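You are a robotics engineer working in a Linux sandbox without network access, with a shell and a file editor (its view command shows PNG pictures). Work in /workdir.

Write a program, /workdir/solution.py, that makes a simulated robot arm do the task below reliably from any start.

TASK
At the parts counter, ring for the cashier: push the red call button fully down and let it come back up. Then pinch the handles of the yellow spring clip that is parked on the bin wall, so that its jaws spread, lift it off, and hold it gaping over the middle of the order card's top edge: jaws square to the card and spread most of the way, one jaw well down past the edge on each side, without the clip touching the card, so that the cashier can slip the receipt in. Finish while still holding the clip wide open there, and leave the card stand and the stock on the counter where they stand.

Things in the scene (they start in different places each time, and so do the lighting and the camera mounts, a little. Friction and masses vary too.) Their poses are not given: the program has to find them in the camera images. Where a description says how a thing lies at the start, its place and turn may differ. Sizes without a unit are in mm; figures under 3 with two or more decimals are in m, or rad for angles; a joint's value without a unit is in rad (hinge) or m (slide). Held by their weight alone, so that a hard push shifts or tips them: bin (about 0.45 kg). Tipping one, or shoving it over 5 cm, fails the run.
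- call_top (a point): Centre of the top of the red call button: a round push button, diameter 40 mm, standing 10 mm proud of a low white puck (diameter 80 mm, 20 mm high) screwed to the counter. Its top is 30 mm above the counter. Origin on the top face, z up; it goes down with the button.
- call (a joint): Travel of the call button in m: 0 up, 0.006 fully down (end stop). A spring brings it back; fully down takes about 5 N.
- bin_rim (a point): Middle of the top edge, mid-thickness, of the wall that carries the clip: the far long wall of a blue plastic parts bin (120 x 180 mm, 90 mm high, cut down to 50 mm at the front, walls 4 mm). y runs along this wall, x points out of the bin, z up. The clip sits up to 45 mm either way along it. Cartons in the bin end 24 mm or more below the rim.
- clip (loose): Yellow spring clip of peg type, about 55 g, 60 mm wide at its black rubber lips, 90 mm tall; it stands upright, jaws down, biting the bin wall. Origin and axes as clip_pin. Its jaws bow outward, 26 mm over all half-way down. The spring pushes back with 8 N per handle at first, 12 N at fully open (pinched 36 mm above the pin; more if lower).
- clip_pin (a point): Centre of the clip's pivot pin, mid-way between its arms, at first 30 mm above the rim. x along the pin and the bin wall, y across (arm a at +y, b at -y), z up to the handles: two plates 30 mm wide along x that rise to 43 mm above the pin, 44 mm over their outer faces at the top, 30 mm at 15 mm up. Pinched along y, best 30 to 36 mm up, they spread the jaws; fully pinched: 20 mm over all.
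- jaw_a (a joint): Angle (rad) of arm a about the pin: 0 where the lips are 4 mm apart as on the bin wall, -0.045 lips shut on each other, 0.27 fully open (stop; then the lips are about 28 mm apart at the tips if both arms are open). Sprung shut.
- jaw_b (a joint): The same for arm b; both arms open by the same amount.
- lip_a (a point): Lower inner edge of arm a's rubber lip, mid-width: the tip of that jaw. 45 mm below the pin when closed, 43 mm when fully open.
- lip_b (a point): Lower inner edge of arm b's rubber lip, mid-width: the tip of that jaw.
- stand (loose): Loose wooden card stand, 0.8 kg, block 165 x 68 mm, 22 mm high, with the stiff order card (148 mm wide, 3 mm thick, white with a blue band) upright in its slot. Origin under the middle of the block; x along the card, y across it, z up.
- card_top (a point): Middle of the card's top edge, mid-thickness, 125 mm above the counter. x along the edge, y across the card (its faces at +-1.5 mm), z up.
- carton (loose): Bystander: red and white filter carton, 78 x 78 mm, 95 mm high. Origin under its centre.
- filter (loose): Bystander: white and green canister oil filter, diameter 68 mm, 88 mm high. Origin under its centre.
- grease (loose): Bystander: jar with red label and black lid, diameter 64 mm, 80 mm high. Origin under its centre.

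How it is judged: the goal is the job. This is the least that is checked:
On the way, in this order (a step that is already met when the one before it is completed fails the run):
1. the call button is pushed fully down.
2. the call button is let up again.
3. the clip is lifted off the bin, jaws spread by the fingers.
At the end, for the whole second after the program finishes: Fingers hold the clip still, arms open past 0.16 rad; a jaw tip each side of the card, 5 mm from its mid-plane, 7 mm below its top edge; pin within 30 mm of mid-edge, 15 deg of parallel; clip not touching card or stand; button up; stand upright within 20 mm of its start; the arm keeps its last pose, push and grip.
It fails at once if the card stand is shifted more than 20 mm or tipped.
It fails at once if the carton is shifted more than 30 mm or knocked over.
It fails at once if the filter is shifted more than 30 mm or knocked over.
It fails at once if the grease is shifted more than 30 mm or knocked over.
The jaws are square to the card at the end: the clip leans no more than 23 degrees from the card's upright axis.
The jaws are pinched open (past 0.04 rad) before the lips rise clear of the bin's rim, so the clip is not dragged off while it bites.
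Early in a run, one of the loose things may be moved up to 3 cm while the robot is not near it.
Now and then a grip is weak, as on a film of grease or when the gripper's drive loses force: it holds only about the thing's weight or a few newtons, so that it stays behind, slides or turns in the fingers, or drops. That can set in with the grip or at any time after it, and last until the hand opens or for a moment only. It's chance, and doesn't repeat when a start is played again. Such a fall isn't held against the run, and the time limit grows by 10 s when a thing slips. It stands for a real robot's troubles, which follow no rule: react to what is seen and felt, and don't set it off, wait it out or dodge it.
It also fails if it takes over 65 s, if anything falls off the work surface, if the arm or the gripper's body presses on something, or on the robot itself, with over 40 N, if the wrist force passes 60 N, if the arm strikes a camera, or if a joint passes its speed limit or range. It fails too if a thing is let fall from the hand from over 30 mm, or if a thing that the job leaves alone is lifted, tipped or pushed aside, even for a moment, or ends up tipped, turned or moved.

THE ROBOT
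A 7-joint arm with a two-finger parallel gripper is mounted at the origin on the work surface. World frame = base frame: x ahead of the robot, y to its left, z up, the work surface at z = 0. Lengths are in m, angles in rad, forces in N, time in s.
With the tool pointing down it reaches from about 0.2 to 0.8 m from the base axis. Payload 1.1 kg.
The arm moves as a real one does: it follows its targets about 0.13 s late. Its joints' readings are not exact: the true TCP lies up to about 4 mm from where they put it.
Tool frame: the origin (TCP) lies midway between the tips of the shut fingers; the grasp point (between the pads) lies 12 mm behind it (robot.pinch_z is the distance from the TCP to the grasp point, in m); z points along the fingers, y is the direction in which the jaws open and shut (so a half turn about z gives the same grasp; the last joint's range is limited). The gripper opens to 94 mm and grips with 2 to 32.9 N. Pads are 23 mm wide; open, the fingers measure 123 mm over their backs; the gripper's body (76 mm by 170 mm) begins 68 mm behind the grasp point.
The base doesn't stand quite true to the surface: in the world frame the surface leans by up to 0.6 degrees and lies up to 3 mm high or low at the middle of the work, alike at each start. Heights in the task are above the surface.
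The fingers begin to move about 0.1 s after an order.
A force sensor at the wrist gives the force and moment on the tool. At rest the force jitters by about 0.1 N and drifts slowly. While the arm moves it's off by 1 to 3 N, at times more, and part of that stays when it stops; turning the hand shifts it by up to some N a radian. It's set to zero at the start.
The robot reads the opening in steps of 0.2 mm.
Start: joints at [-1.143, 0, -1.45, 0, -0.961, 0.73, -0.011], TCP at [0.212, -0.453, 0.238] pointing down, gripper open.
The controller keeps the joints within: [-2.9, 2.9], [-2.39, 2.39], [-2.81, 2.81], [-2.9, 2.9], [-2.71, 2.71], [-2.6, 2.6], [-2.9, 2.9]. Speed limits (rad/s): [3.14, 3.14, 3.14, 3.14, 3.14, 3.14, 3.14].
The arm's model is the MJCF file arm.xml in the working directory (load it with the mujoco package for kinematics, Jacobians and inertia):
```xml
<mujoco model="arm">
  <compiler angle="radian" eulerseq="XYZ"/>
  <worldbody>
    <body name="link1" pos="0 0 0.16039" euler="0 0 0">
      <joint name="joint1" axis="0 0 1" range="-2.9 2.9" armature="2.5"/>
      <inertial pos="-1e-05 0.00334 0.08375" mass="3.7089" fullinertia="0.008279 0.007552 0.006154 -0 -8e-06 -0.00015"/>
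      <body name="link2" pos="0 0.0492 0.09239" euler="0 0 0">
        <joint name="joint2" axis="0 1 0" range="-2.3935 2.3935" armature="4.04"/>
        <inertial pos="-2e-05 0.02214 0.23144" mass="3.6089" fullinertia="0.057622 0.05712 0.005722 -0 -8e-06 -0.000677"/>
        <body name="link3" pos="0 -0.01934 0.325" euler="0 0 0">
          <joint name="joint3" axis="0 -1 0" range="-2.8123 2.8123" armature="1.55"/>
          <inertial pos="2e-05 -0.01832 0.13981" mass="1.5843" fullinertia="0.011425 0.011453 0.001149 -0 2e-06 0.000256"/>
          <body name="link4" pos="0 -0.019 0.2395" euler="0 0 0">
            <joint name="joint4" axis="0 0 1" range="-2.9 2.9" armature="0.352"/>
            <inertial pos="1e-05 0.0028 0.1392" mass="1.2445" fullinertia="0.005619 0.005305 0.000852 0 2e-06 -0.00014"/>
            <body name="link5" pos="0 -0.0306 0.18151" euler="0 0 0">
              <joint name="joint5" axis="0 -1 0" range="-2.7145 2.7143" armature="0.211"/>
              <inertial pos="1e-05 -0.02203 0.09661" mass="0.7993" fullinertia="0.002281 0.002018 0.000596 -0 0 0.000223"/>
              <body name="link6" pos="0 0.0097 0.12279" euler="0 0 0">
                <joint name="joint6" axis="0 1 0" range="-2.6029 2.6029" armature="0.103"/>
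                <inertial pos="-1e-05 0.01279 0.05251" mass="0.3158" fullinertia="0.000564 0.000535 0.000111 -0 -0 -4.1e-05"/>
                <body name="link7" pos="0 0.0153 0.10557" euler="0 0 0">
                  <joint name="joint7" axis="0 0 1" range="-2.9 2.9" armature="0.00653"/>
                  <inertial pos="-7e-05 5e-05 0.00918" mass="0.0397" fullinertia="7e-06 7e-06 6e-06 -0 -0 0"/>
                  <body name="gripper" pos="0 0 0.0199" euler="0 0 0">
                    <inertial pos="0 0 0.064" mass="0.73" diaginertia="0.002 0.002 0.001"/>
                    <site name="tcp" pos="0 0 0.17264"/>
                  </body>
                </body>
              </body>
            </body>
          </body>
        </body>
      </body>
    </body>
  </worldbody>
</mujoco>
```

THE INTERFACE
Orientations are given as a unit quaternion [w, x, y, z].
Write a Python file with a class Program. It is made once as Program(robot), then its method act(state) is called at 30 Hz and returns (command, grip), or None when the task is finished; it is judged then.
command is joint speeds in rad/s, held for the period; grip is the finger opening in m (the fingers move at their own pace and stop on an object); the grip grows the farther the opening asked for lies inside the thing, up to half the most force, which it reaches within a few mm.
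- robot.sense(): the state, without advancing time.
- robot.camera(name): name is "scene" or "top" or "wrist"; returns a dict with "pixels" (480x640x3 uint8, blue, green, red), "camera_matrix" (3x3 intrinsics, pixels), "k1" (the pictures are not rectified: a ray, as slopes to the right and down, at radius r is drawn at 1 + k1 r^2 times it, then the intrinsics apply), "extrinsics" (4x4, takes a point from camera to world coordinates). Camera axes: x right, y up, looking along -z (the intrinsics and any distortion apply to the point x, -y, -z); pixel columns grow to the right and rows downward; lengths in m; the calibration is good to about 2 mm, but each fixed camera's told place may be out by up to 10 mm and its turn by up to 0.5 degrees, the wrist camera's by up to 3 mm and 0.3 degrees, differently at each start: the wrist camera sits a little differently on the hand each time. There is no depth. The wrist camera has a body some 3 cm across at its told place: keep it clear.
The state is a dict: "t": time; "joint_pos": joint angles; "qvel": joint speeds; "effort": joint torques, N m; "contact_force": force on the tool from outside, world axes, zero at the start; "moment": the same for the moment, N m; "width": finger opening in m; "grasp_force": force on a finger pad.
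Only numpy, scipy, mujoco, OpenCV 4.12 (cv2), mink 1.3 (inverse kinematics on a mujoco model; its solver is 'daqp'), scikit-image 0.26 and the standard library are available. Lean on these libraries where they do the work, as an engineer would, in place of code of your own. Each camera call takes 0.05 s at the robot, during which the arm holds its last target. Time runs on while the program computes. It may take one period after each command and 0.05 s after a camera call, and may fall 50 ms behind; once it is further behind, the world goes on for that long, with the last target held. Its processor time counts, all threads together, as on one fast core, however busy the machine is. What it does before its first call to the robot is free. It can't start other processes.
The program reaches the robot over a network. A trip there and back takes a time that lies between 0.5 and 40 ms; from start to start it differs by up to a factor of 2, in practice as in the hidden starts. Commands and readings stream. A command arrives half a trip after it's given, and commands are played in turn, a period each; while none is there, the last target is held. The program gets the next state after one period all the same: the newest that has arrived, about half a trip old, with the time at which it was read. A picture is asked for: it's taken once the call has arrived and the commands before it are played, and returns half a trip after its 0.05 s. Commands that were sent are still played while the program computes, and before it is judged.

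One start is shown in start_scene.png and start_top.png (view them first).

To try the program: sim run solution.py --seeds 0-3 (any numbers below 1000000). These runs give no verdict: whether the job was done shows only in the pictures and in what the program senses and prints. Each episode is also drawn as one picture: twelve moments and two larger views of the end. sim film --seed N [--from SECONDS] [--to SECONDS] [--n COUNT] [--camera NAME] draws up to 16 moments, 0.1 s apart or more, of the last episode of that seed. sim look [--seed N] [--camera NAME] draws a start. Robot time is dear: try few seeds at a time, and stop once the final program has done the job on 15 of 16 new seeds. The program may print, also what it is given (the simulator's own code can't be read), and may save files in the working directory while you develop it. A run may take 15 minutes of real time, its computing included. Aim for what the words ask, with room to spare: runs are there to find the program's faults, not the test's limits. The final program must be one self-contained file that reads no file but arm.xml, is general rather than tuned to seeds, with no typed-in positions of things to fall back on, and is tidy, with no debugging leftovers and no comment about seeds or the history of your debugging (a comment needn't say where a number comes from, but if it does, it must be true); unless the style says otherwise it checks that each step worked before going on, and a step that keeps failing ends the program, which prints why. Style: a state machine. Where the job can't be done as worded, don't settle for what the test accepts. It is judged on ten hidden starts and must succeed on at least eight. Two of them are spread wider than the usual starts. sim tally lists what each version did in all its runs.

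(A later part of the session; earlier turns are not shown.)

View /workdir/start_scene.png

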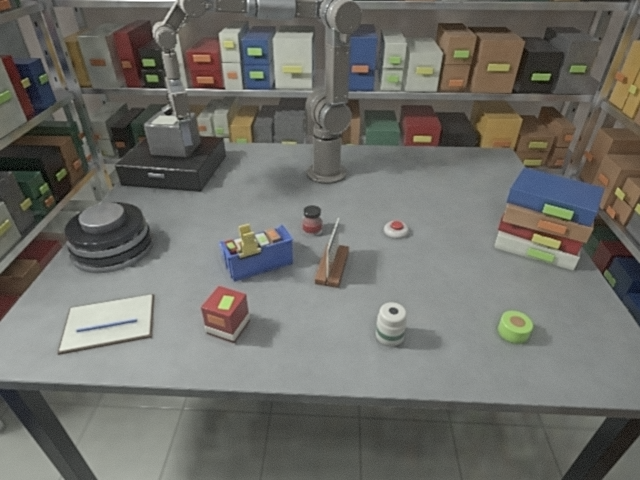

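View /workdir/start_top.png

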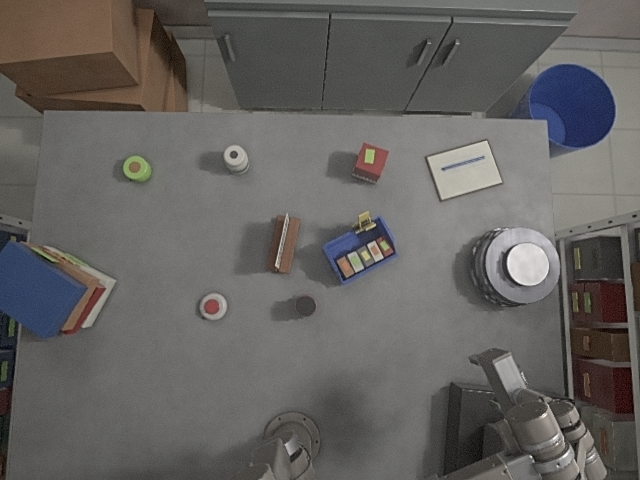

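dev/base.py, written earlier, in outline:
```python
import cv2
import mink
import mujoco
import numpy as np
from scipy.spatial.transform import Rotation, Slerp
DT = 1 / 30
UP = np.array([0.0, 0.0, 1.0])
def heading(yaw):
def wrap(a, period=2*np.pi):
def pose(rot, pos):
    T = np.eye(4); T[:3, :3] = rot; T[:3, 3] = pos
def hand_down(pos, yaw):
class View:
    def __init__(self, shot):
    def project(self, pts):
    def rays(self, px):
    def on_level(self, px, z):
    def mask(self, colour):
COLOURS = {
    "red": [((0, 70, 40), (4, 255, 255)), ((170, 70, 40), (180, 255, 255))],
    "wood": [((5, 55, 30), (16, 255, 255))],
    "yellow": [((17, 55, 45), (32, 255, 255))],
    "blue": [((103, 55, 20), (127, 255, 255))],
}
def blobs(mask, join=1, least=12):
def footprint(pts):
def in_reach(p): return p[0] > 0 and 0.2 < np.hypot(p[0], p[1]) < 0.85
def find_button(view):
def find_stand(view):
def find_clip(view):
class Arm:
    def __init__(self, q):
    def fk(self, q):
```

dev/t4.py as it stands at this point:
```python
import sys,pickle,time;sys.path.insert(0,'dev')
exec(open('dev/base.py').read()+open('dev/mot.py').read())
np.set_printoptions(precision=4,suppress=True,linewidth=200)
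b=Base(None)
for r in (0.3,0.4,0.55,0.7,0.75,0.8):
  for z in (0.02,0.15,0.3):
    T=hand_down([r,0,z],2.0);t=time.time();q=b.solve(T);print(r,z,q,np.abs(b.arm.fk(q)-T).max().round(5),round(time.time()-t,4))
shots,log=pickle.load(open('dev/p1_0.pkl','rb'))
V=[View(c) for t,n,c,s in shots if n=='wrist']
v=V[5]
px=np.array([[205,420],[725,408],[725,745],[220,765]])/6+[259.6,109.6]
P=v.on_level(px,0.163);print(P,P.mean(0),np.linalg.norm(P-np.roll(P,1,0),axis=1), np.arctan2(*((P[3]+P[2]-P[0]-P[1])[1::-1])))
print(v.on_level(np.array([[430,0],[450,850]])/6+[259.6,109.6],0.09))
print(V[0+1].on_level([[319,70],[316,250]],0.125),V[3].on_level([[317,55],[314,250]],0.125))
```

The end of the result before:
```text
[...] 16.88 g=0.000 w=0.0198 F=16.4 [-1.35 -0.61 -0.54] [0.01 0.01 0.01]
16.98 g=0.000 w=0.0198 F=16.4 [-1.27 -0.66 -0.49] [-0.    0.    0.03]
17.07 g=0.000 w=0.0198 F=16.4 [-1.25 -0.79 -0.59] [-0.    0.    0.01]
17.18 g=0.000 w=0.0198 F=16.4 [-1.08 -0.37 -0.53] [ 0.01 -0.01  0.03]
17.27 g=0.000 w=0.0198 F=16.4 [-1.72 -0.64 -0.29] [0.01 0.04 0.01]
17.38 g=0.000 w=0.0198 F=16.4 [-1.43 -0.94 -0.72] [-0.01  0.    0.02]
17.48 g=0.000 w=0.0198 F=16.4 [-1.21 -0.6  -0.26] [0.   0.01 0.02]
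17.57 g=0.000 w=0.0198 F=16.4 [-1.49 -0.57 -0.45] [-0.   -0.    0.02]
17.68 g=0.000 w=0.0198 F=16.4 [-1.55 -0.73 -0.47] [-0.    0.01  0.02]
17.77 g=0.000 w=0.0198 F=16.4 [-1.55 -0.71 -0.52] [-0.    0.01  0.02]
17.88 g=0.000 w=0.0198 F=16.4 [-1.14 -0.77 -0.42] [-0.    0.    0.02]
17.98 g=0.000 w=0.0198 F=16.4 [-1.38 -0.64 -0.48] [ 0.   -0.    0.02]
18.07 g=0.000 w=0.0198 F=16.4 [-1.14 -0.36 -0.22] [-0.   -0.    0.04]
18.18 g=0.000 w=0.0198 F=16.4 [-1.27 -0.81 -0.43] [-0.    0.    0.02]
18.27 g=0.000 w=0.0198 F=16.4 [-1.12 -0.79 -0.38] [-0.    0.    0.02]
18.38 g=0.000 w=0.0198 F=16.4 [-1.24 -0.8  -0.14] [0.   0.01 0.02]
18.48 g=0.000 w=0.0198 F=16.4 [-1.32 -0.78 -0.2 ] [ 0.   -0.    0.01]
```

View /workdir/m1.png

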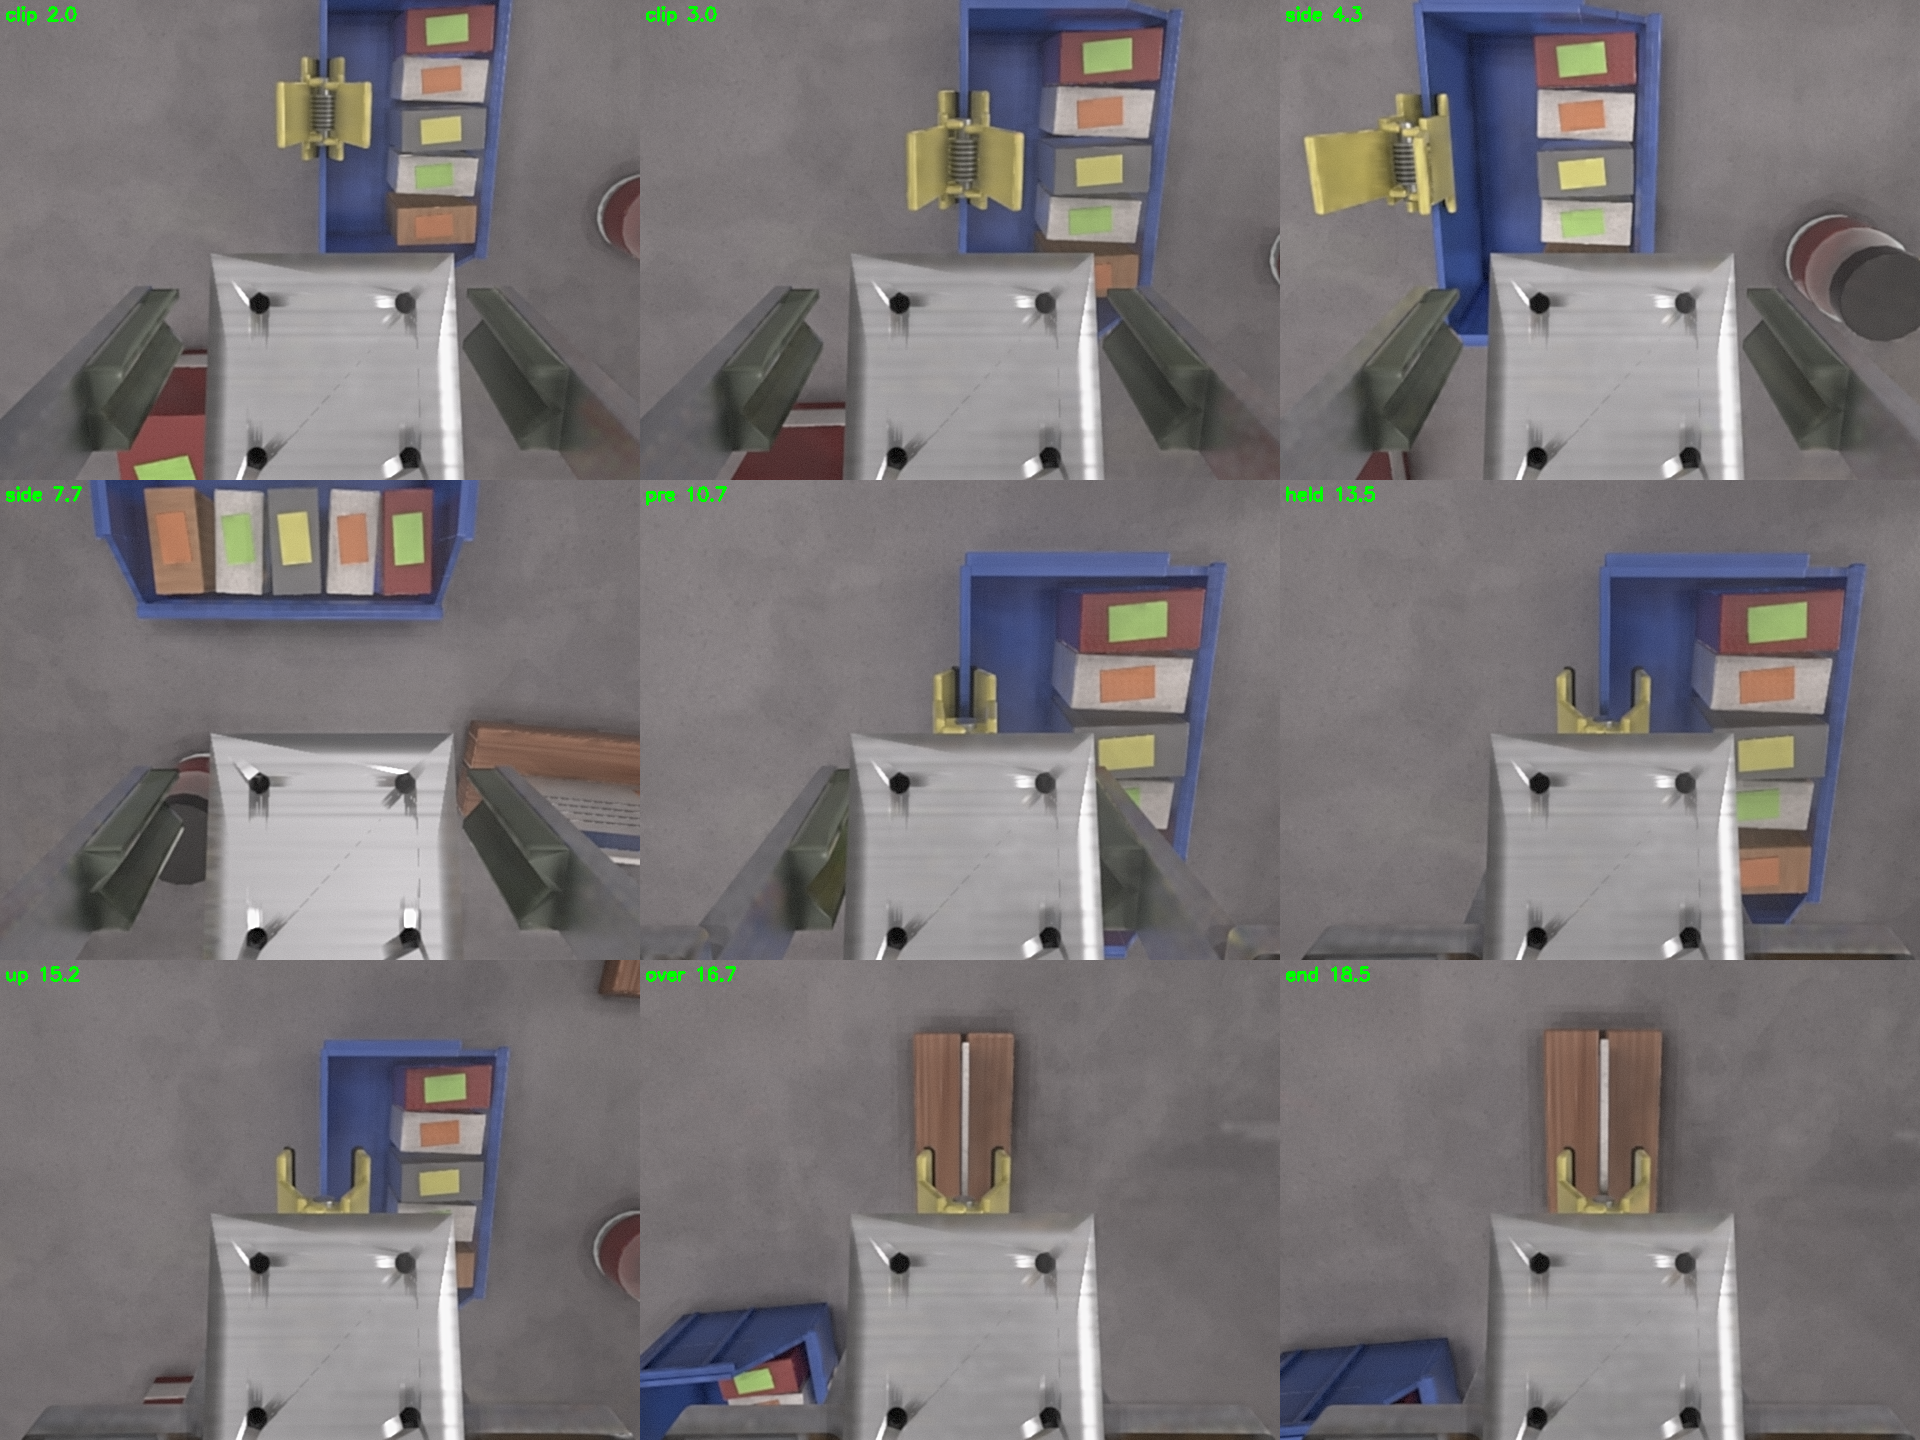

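```bash
cd /workdir; cat > dev/t5.py <<'E'
import sys,pickle;sys.path.insert(0,'dev')
from base import *
shots,log=pickle.load(open('dev/p2_0.pkl','rb'))
arm=Arm(log[0][1])
def crop(c,u,v,r,n=600): return cv2.resize(cv2.getRectSubPix(c['pixels'],(2*r,2*r),(float(u),float(v))),(n,n),interpolation=cv2.INTER_CUBIC)
S={}
for tag,n,c,st in shots: S.setdefault((tag,n),(c,st))
t=[]
t.append(crop(S['side','wrist'][0],105,155,85));t.append(crop(S['up','wrist'][0],323,215,60));t.append(crop(S['pre','wrist'][0],323,215,60))
t.append(crop(S['','scene'][0],310,250,30))
for k in ('up','end'):
    c,st=S[k,'scene'];u=View(c).project(arm.fk(st['joint_pos'])[:3,3]-0.02*UP);t.append(crop(c,*u,40))
cv2.imwrite('m1.png',np.vstack([np.hstack(t[:3]),np.hstack(t[3:])]))
E
python dev/t5.py
```

View /workdir/m1.png

View /workdir/pics/film_3_1.png

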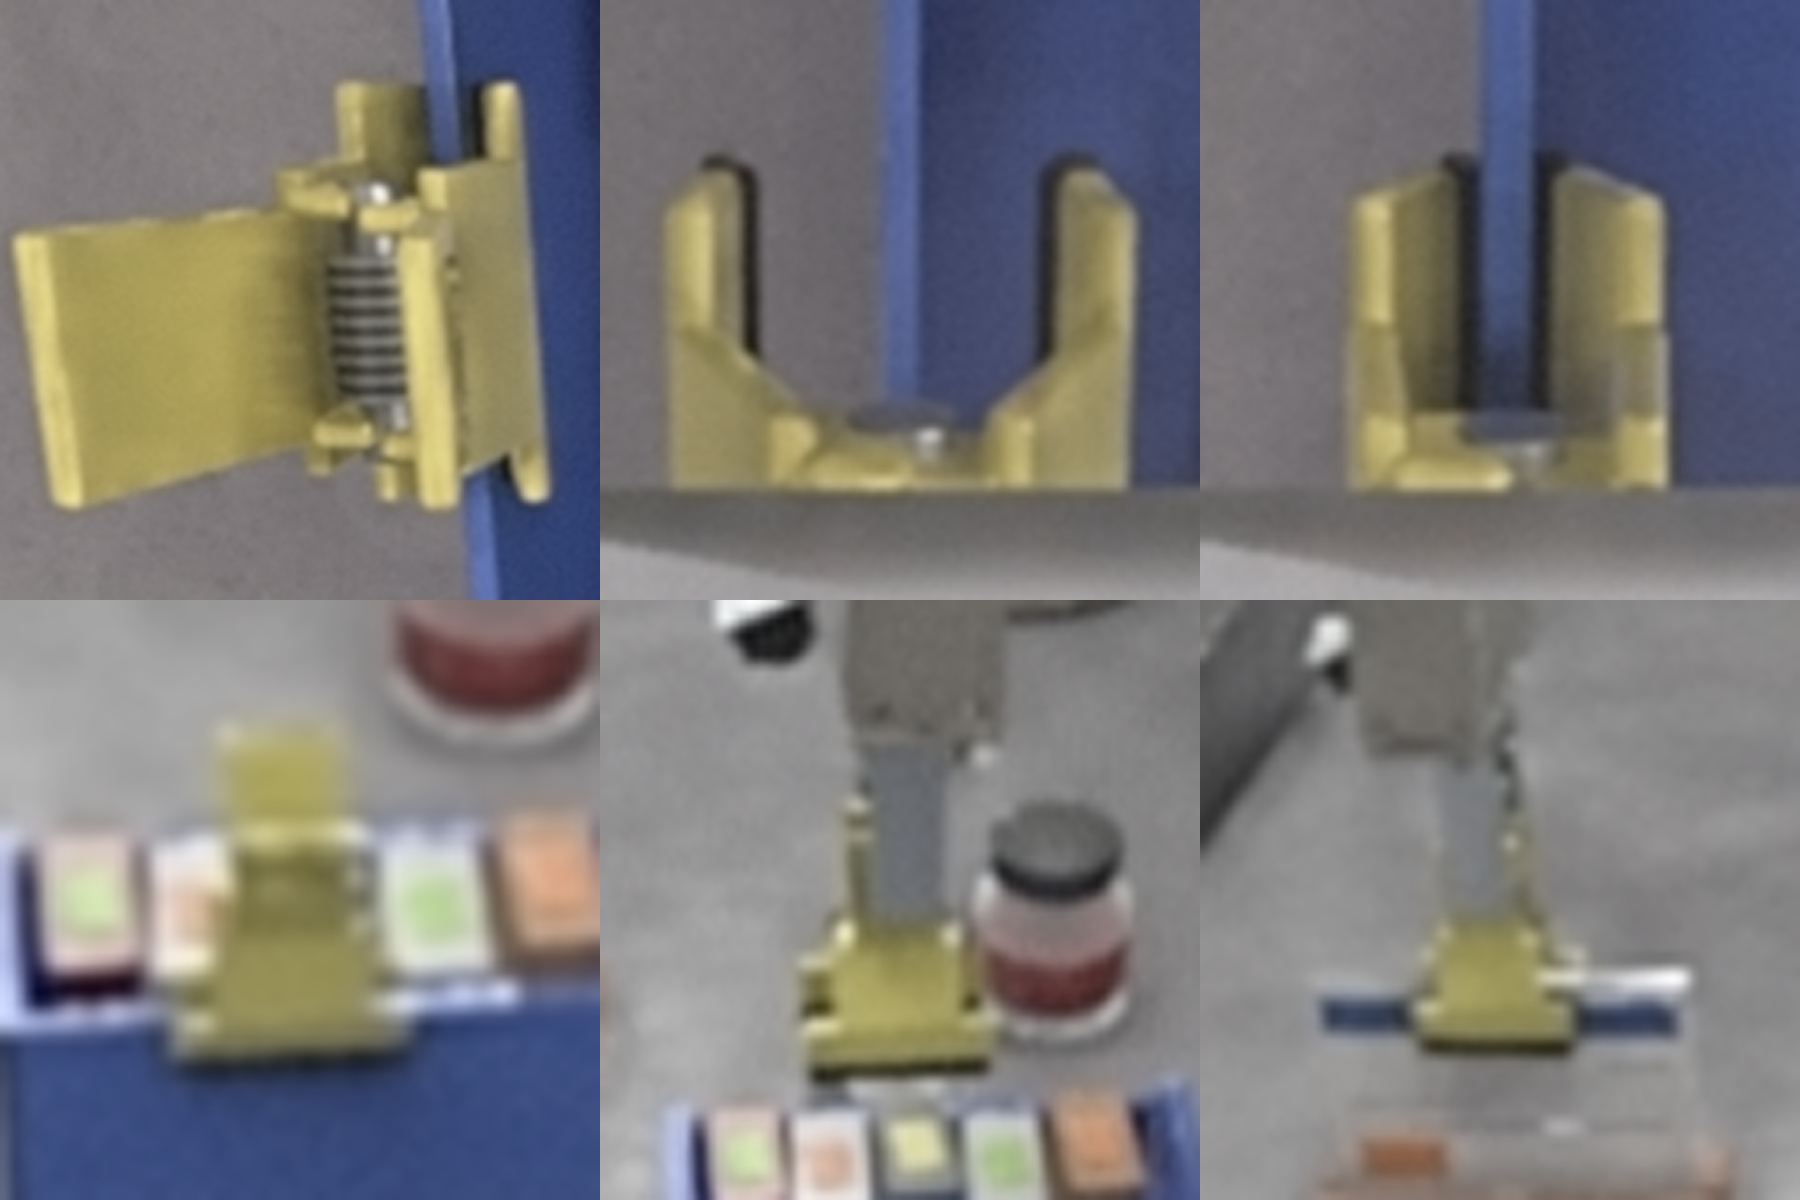

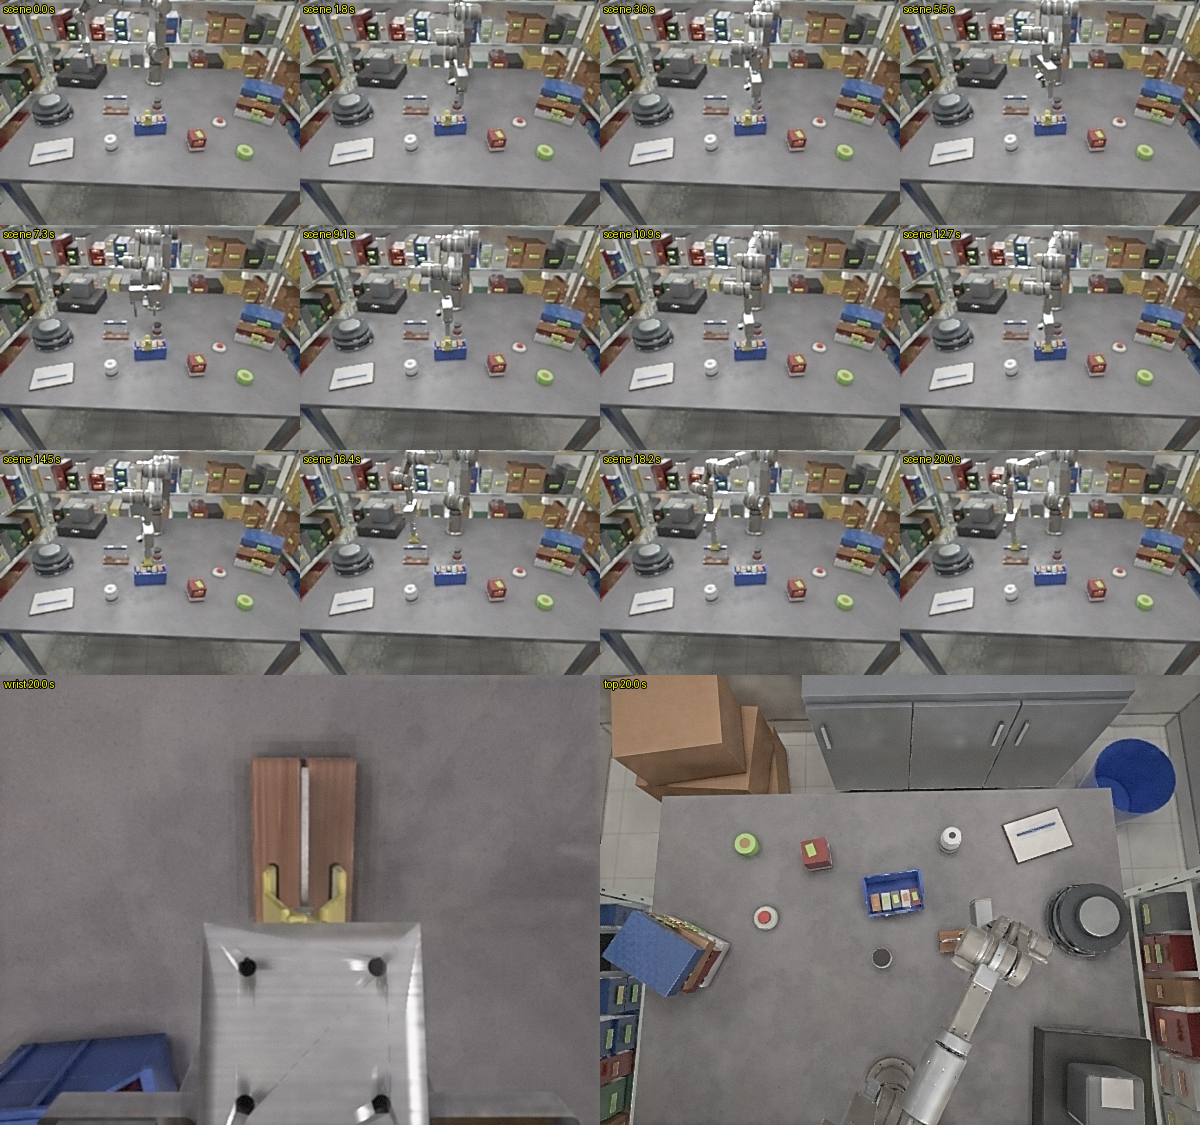

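```bash
cd /workdir; cat > dev/fit.py <<'E'
from scipy.optimize import least_squares
from scipy.ndimage import map_coordinates
BOX_EDGES = np.array([(a, a | bit) for a in range(8) for bit in (1, 2, 4) if not a & bit])
def plate(top, bottom, width, thick):
    top,bottom=np.array(top,float),np.array(bottom,float)
    d=(top-bottom)/np.linalg.norm(top-bottom); inward=np.array([-d[1],d[0]])
    return np.array([[x,*(e+k*inward)] for x in (-width/2,width/2) for e in (top,bottom) for k in (0,thick)])/1000
def clip_shape(angle,g):
    arm=[plate((22,g[0]),(g[1],g[2]),30,g[3]),plate((g[4],g[5]),(13,g[6]),g[7],g[3]),plate((g[12],g[13]),(g[8],g[9]),g[10],g[3]),
         plate((g[1],g[14]),(g[1],-g[11]),g[15],g[1])]
    a=Rotation.from_rotvec([angle,0,0]).apply(np.concatenate(arm)).reshape(-1,8,3)
    return np.concatenate([a,a*[-1,-1,1]])
def signed_distance(mask):
    m=(mask>0).astype(np.uint8)
    d=cv2.distanceTransform(1-m,cv2.DIST_L2,5)-cv2.distanceTransform(m,cv2.DIST_L2,5)
    return d-0.5*np.sign(d)
def filled(mask):
    out=np.zeros_like(mask);c,_=cv2.findContours(mask,cv2.RETR_EXTERNAL,cv2.CHAIN_APPROX_SIMPLE);cv2.drawContours(out,c,-1,255,-1);return out
def edge_pts(boxes,n=14):
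    u=np.linspace(0.03,0.97,n)[:,None]
    return (boxes[:,BOX_EDGES[:,0],None]*(1-u)+boxes[:,BOX_EDGES[:,1],None]*u).reshape(-1,3)
def on_outline(view,boxes,pts):
    m=np.zeros((480,640),np.uint8)
    for b in view.project(boxes): cv2.fillConvexPoly(m,cv2.convexHull((b*16).astype(np.int32)),255,8,4)
    px=view.project(pts)
    d=map_coordinates(cv2.distanceTransform(m,cv2.DIST_L2,3),px.T[::-1],order=1,cval=99)
    return (d<1.3)&(px[:,1]<250),m
E
cat > dev/t6.py <<'E'
import sys,pickle
exec(open('dev/base.py').read()+open('dev/fit.py').read())
np.set_printoptions(precision=4,suppress=True,linewidth=200)
shots,log=pickle.load(open('dev/p2_0.pkl','rb'))
W=[(t,View(c)) for t,n,c,s in shots if n=='wrist']
V=[W[i][1] for i in (0,1,2,4,5)]
M=[]
for v in V:
    b=v.balanced.astype(np.float32); b=cv2.GaussianBlur(b,(0,0),0.7)
    y=(np.minimum(b[...,1],b[...,2])-b[...,0])
    m=((v.mask('yellow')>0)&(y>0.22*np.maximum(b.max(2),110))).astype(np.uint8)*255
    c=v.project(np.array([0.651,-0.0266,0.12]))
    bl=min(blobs(m,3,100),key=lambda p:np.linalg.norm(p.mean(0)-c)).astype(int)
    m=m*0;m[bl[:,1],bl[:,0]]=255
    M.append(filled(cv2.morphologyEx(m,cv2.MORPH_CLOSE,np.ones((3,3),np.uint8))))
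D=[signed_distance(m) for m in M]
g0=np.array([42.5,11.2,0,4,11.2,0,-22.5,40,8,-43,58,6,13,-22.5,5,30.])
x0=np.r_[651,-26.6,120,1.716*50,0,0,0,0.26*50,g0]
def shapes(x):
    R=Rotation.from_euler('z',x[3]/50).as_matrix()
    a=clip_shape(0,x[8:])@R.T+x[:3]/1000
    b=clip_shape(x[7]/50,x[8:])@R.T+(x[:3]+x[4:7])/1000
    return [a,a,a,a,b]
x=x0.copy()
for it in range(6):
    sel=[on_outline(v,b,edge_pts(b))[0] for v,b in zip(V,shapes(x))]
    def f(x): return np.concatenate([map_coordinates(d,v.project(edge_pts(b)[s]).T[::-1],order=1,mode='nearest') for v,b,s,d in zip(V,shapes(x),sel,D)]+[(x-x0)*0.5])
    r=least_squares(f,x,loss='cauchy',f_scale=1.5,max_nfev=15);x=r.x;print(np.median(abs(r.fun)),x.round(1))
t=[]
for v,b,m in zip(V,shapes(x),M):
    c=v.project(b.reshape(-1,3).mean(0)).astype(int);o=np.maximum(c-100,0)
    im=cv2.resize(v.pixels[o[1]:o[1]+200,o[0]:o[0]+200],None,fx=3,fy=3,interpolation=cv2.INTER_CUBIC)
    cs,_=cv2.findContours(cv2.resize(m[o[1]:o[1]+200,o[0]:o[0]+200],None,fx=3,fy=3,interpolation=0),0,1);cv2.drawContours(im,cs,-1,(0,255,0),1)
    p=edge_pts(b);s,_=on_outline(v,b,p)
    for q in v.project(p[s]): cv2.circle(im,tuple(((q-o)*3+1).astype(int).tolist()),1,(0,0,255),-1)
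    t.append(im)
t.append(t[0]*0)
cv2.imwrite('m1.png',np.vstack([np.hstack(t[:3]),np.hstack(t[3:])]))
E
python dev/t6.py
```

View /workdir/m1.png

```text
0.7782763838768005 [652.1 -26.1 122.5  85.9   0.7  -2.2   0.4  12.6  40.2  10.    0.3   1.    8.4  -4.9 -21.5  37.9  11.8 -25.   56.2  -0.9  11.9 -25.    3.5  31.6]
0.773834764957428 [652.3 -26.1 123.9  85.7   0.5  -2.6   0.1  11.8  38.5   9.4   0.3   0.7  10.9   1.8 -23.2  37.5  12.  -26.3  55.1  -2.8  12.  -26.3   4.6  32.7]
0.7161770761013031 [652.3 -26.  123.6  85.8   0.4  -2.3   0.9  12.   38.7  12.1   1.5   0.6  11.    1.2 -23.1  37.3  12.2 -26.3  54.3  -2.9  12.2 -26.3   4.5  32.4]
0.6003479957580566 [652.3 -25.9 123.   85.8   0.4  -2.4   1.2  12.5  39.1  11.3   2.3   0.7  11.1   1.1 -22.8  37.1  12.1 -26.1  52.8   0.6  12.1 -26.1   3.7  32.8]
0.6099264919757843 [652.3 -25.9 122.4  85.9   0.6  -3.8  -0.5  13.   39.6  11.4   3.5   0.7  11.1   1.2 -21.5  37.3  12.1 -25.6  51.8   0.5  12.1 -25.6   5.   33. ]
0.5723177492618561 [652.3 -25.9 122.4  85.9   0.6  -3.8  -0.5  13.   39.6  11.4   3.5   0.7  11.1   1.2 -21.5  37.3  12.1 -25.6  51.8   0.5  12.1 -25.6   5.   33. ]
```

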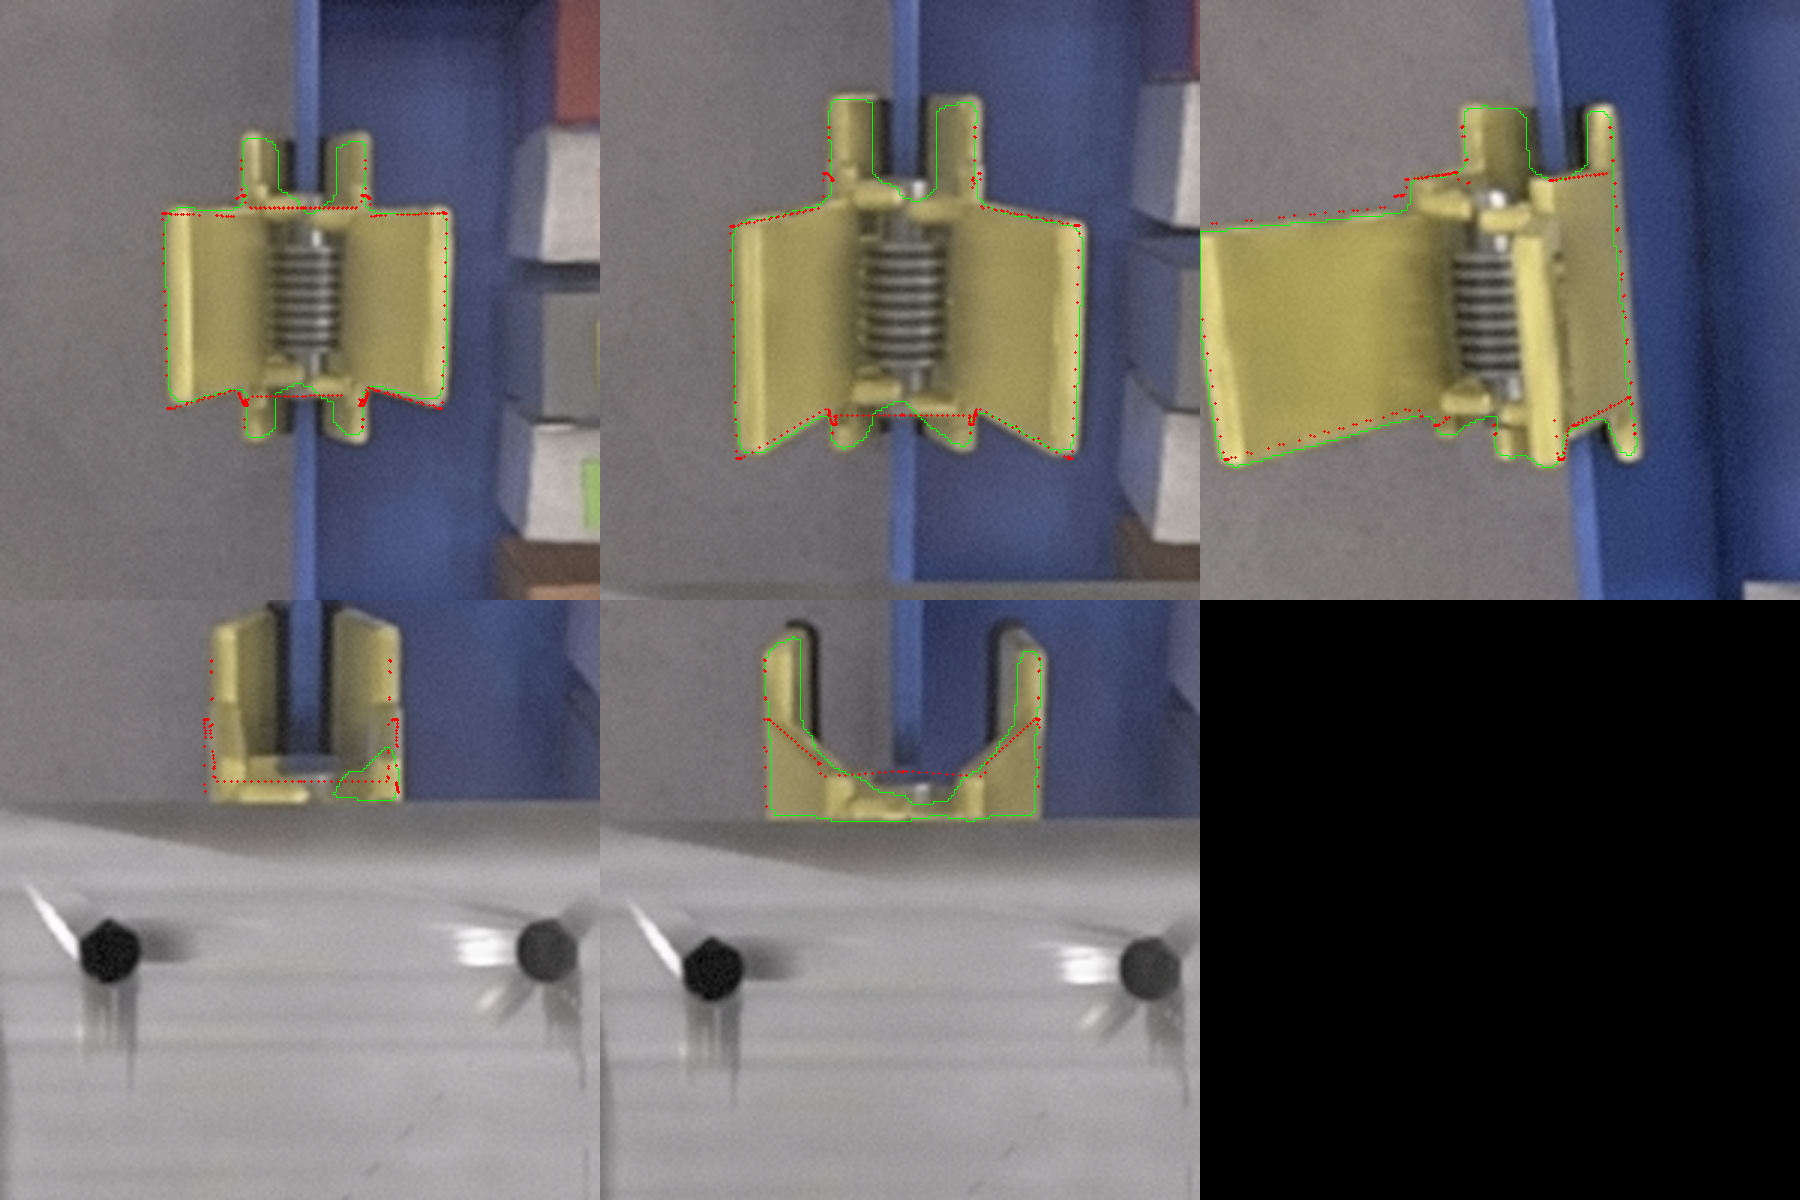

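```bash
cd /workdir; python - <<'E'
s=open('dev/t6.py').read()
s=s.replace("g0=np.array([42.5,11.2,0,4,11.2,0,-22.5,40,8,-43,58,6,13,-22.5,5,30.])","g0=np.array([42,11.2,0,4,11.2,2,-24,38,7.5,-42,57,3,13,-24,4,30.])")
s=s.replace("[(x-x0)*0.5]","[(x-x0)*np.r_[np.full(8,.1),np.full(16,1e3)]]").replace("loss='cauchy'","loss='soft_l1'")
s=s.replace("y>0.22*","y>0.14*")
s=s.replace("    bl=min(blobs(m,3,100),key=lambda p:np.linalg.norm(p.mean(0)-c)).astype(int)\n    m=m*0;m[bl[:,1],bl[:,0]]=255\n","")
s=s.replace("m=((v.mask('yellow')>0)&","m=((cv2.inRange(v.hsv,(17,30,40),(36,255,255))>0)&")
open('dev/t6.py','w').write(s)
E
python dev/t6.py
```

View /workdir/m1.png

```text
1.062907099723816 [652.2 -26.5 123.2  85.6  -0.    0.6  -7.3  13.9  42.   11.2   0.    4.   11.2   2.  -24.   38.    7.5 -42.   57.    3.   13.  -24.    4.   30. ]
1.0611978769302368 [652.2 -26.5 123.4  85.6  -0.1   0.8  -9.   14.5  42.   11.2  -0.    4.   11.2   2.  -24.   38.    7.5 -42.   57.    3.   13.  -24.    4.   30. ]
1.1635199785232544 [652.2 -26.6 123.5  85.6  -0.1   0.9  -9.1  14.4  42.   11.2   0.    4.   11.2   2.  -24.   38.    7.5 -42.   57.    3.   13.  -24.    4.   30. ]
1.0584332346916199 [652.2 -26.6 123.4  85.7  -0.1   0.8  -9.3  14.2  42.   11.2  -0.    4.   11.2   2.  -24.   38.    7.5 -42.   57.    3.   13.  -24.    4.   30. ]
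1.1403173804283142 [652.2 -26.7 123.5  85.6  -0.1   0.9  -7.8  14.1  42.   11.2  -0.    4.   11.2   2.  -24.   38.    7.5 -42.   57.    3.   13.  -24.    4.   30. ]
1.1366811990737915 [652.2 -26.6 123.5  85.6  -0.1   0.8  -9.   14.3  42.   11.2   0.    4.   11.2   2.  -24.   38.    7.5 -42.   57.    3.   13.  -24.    4.   30. ]
```

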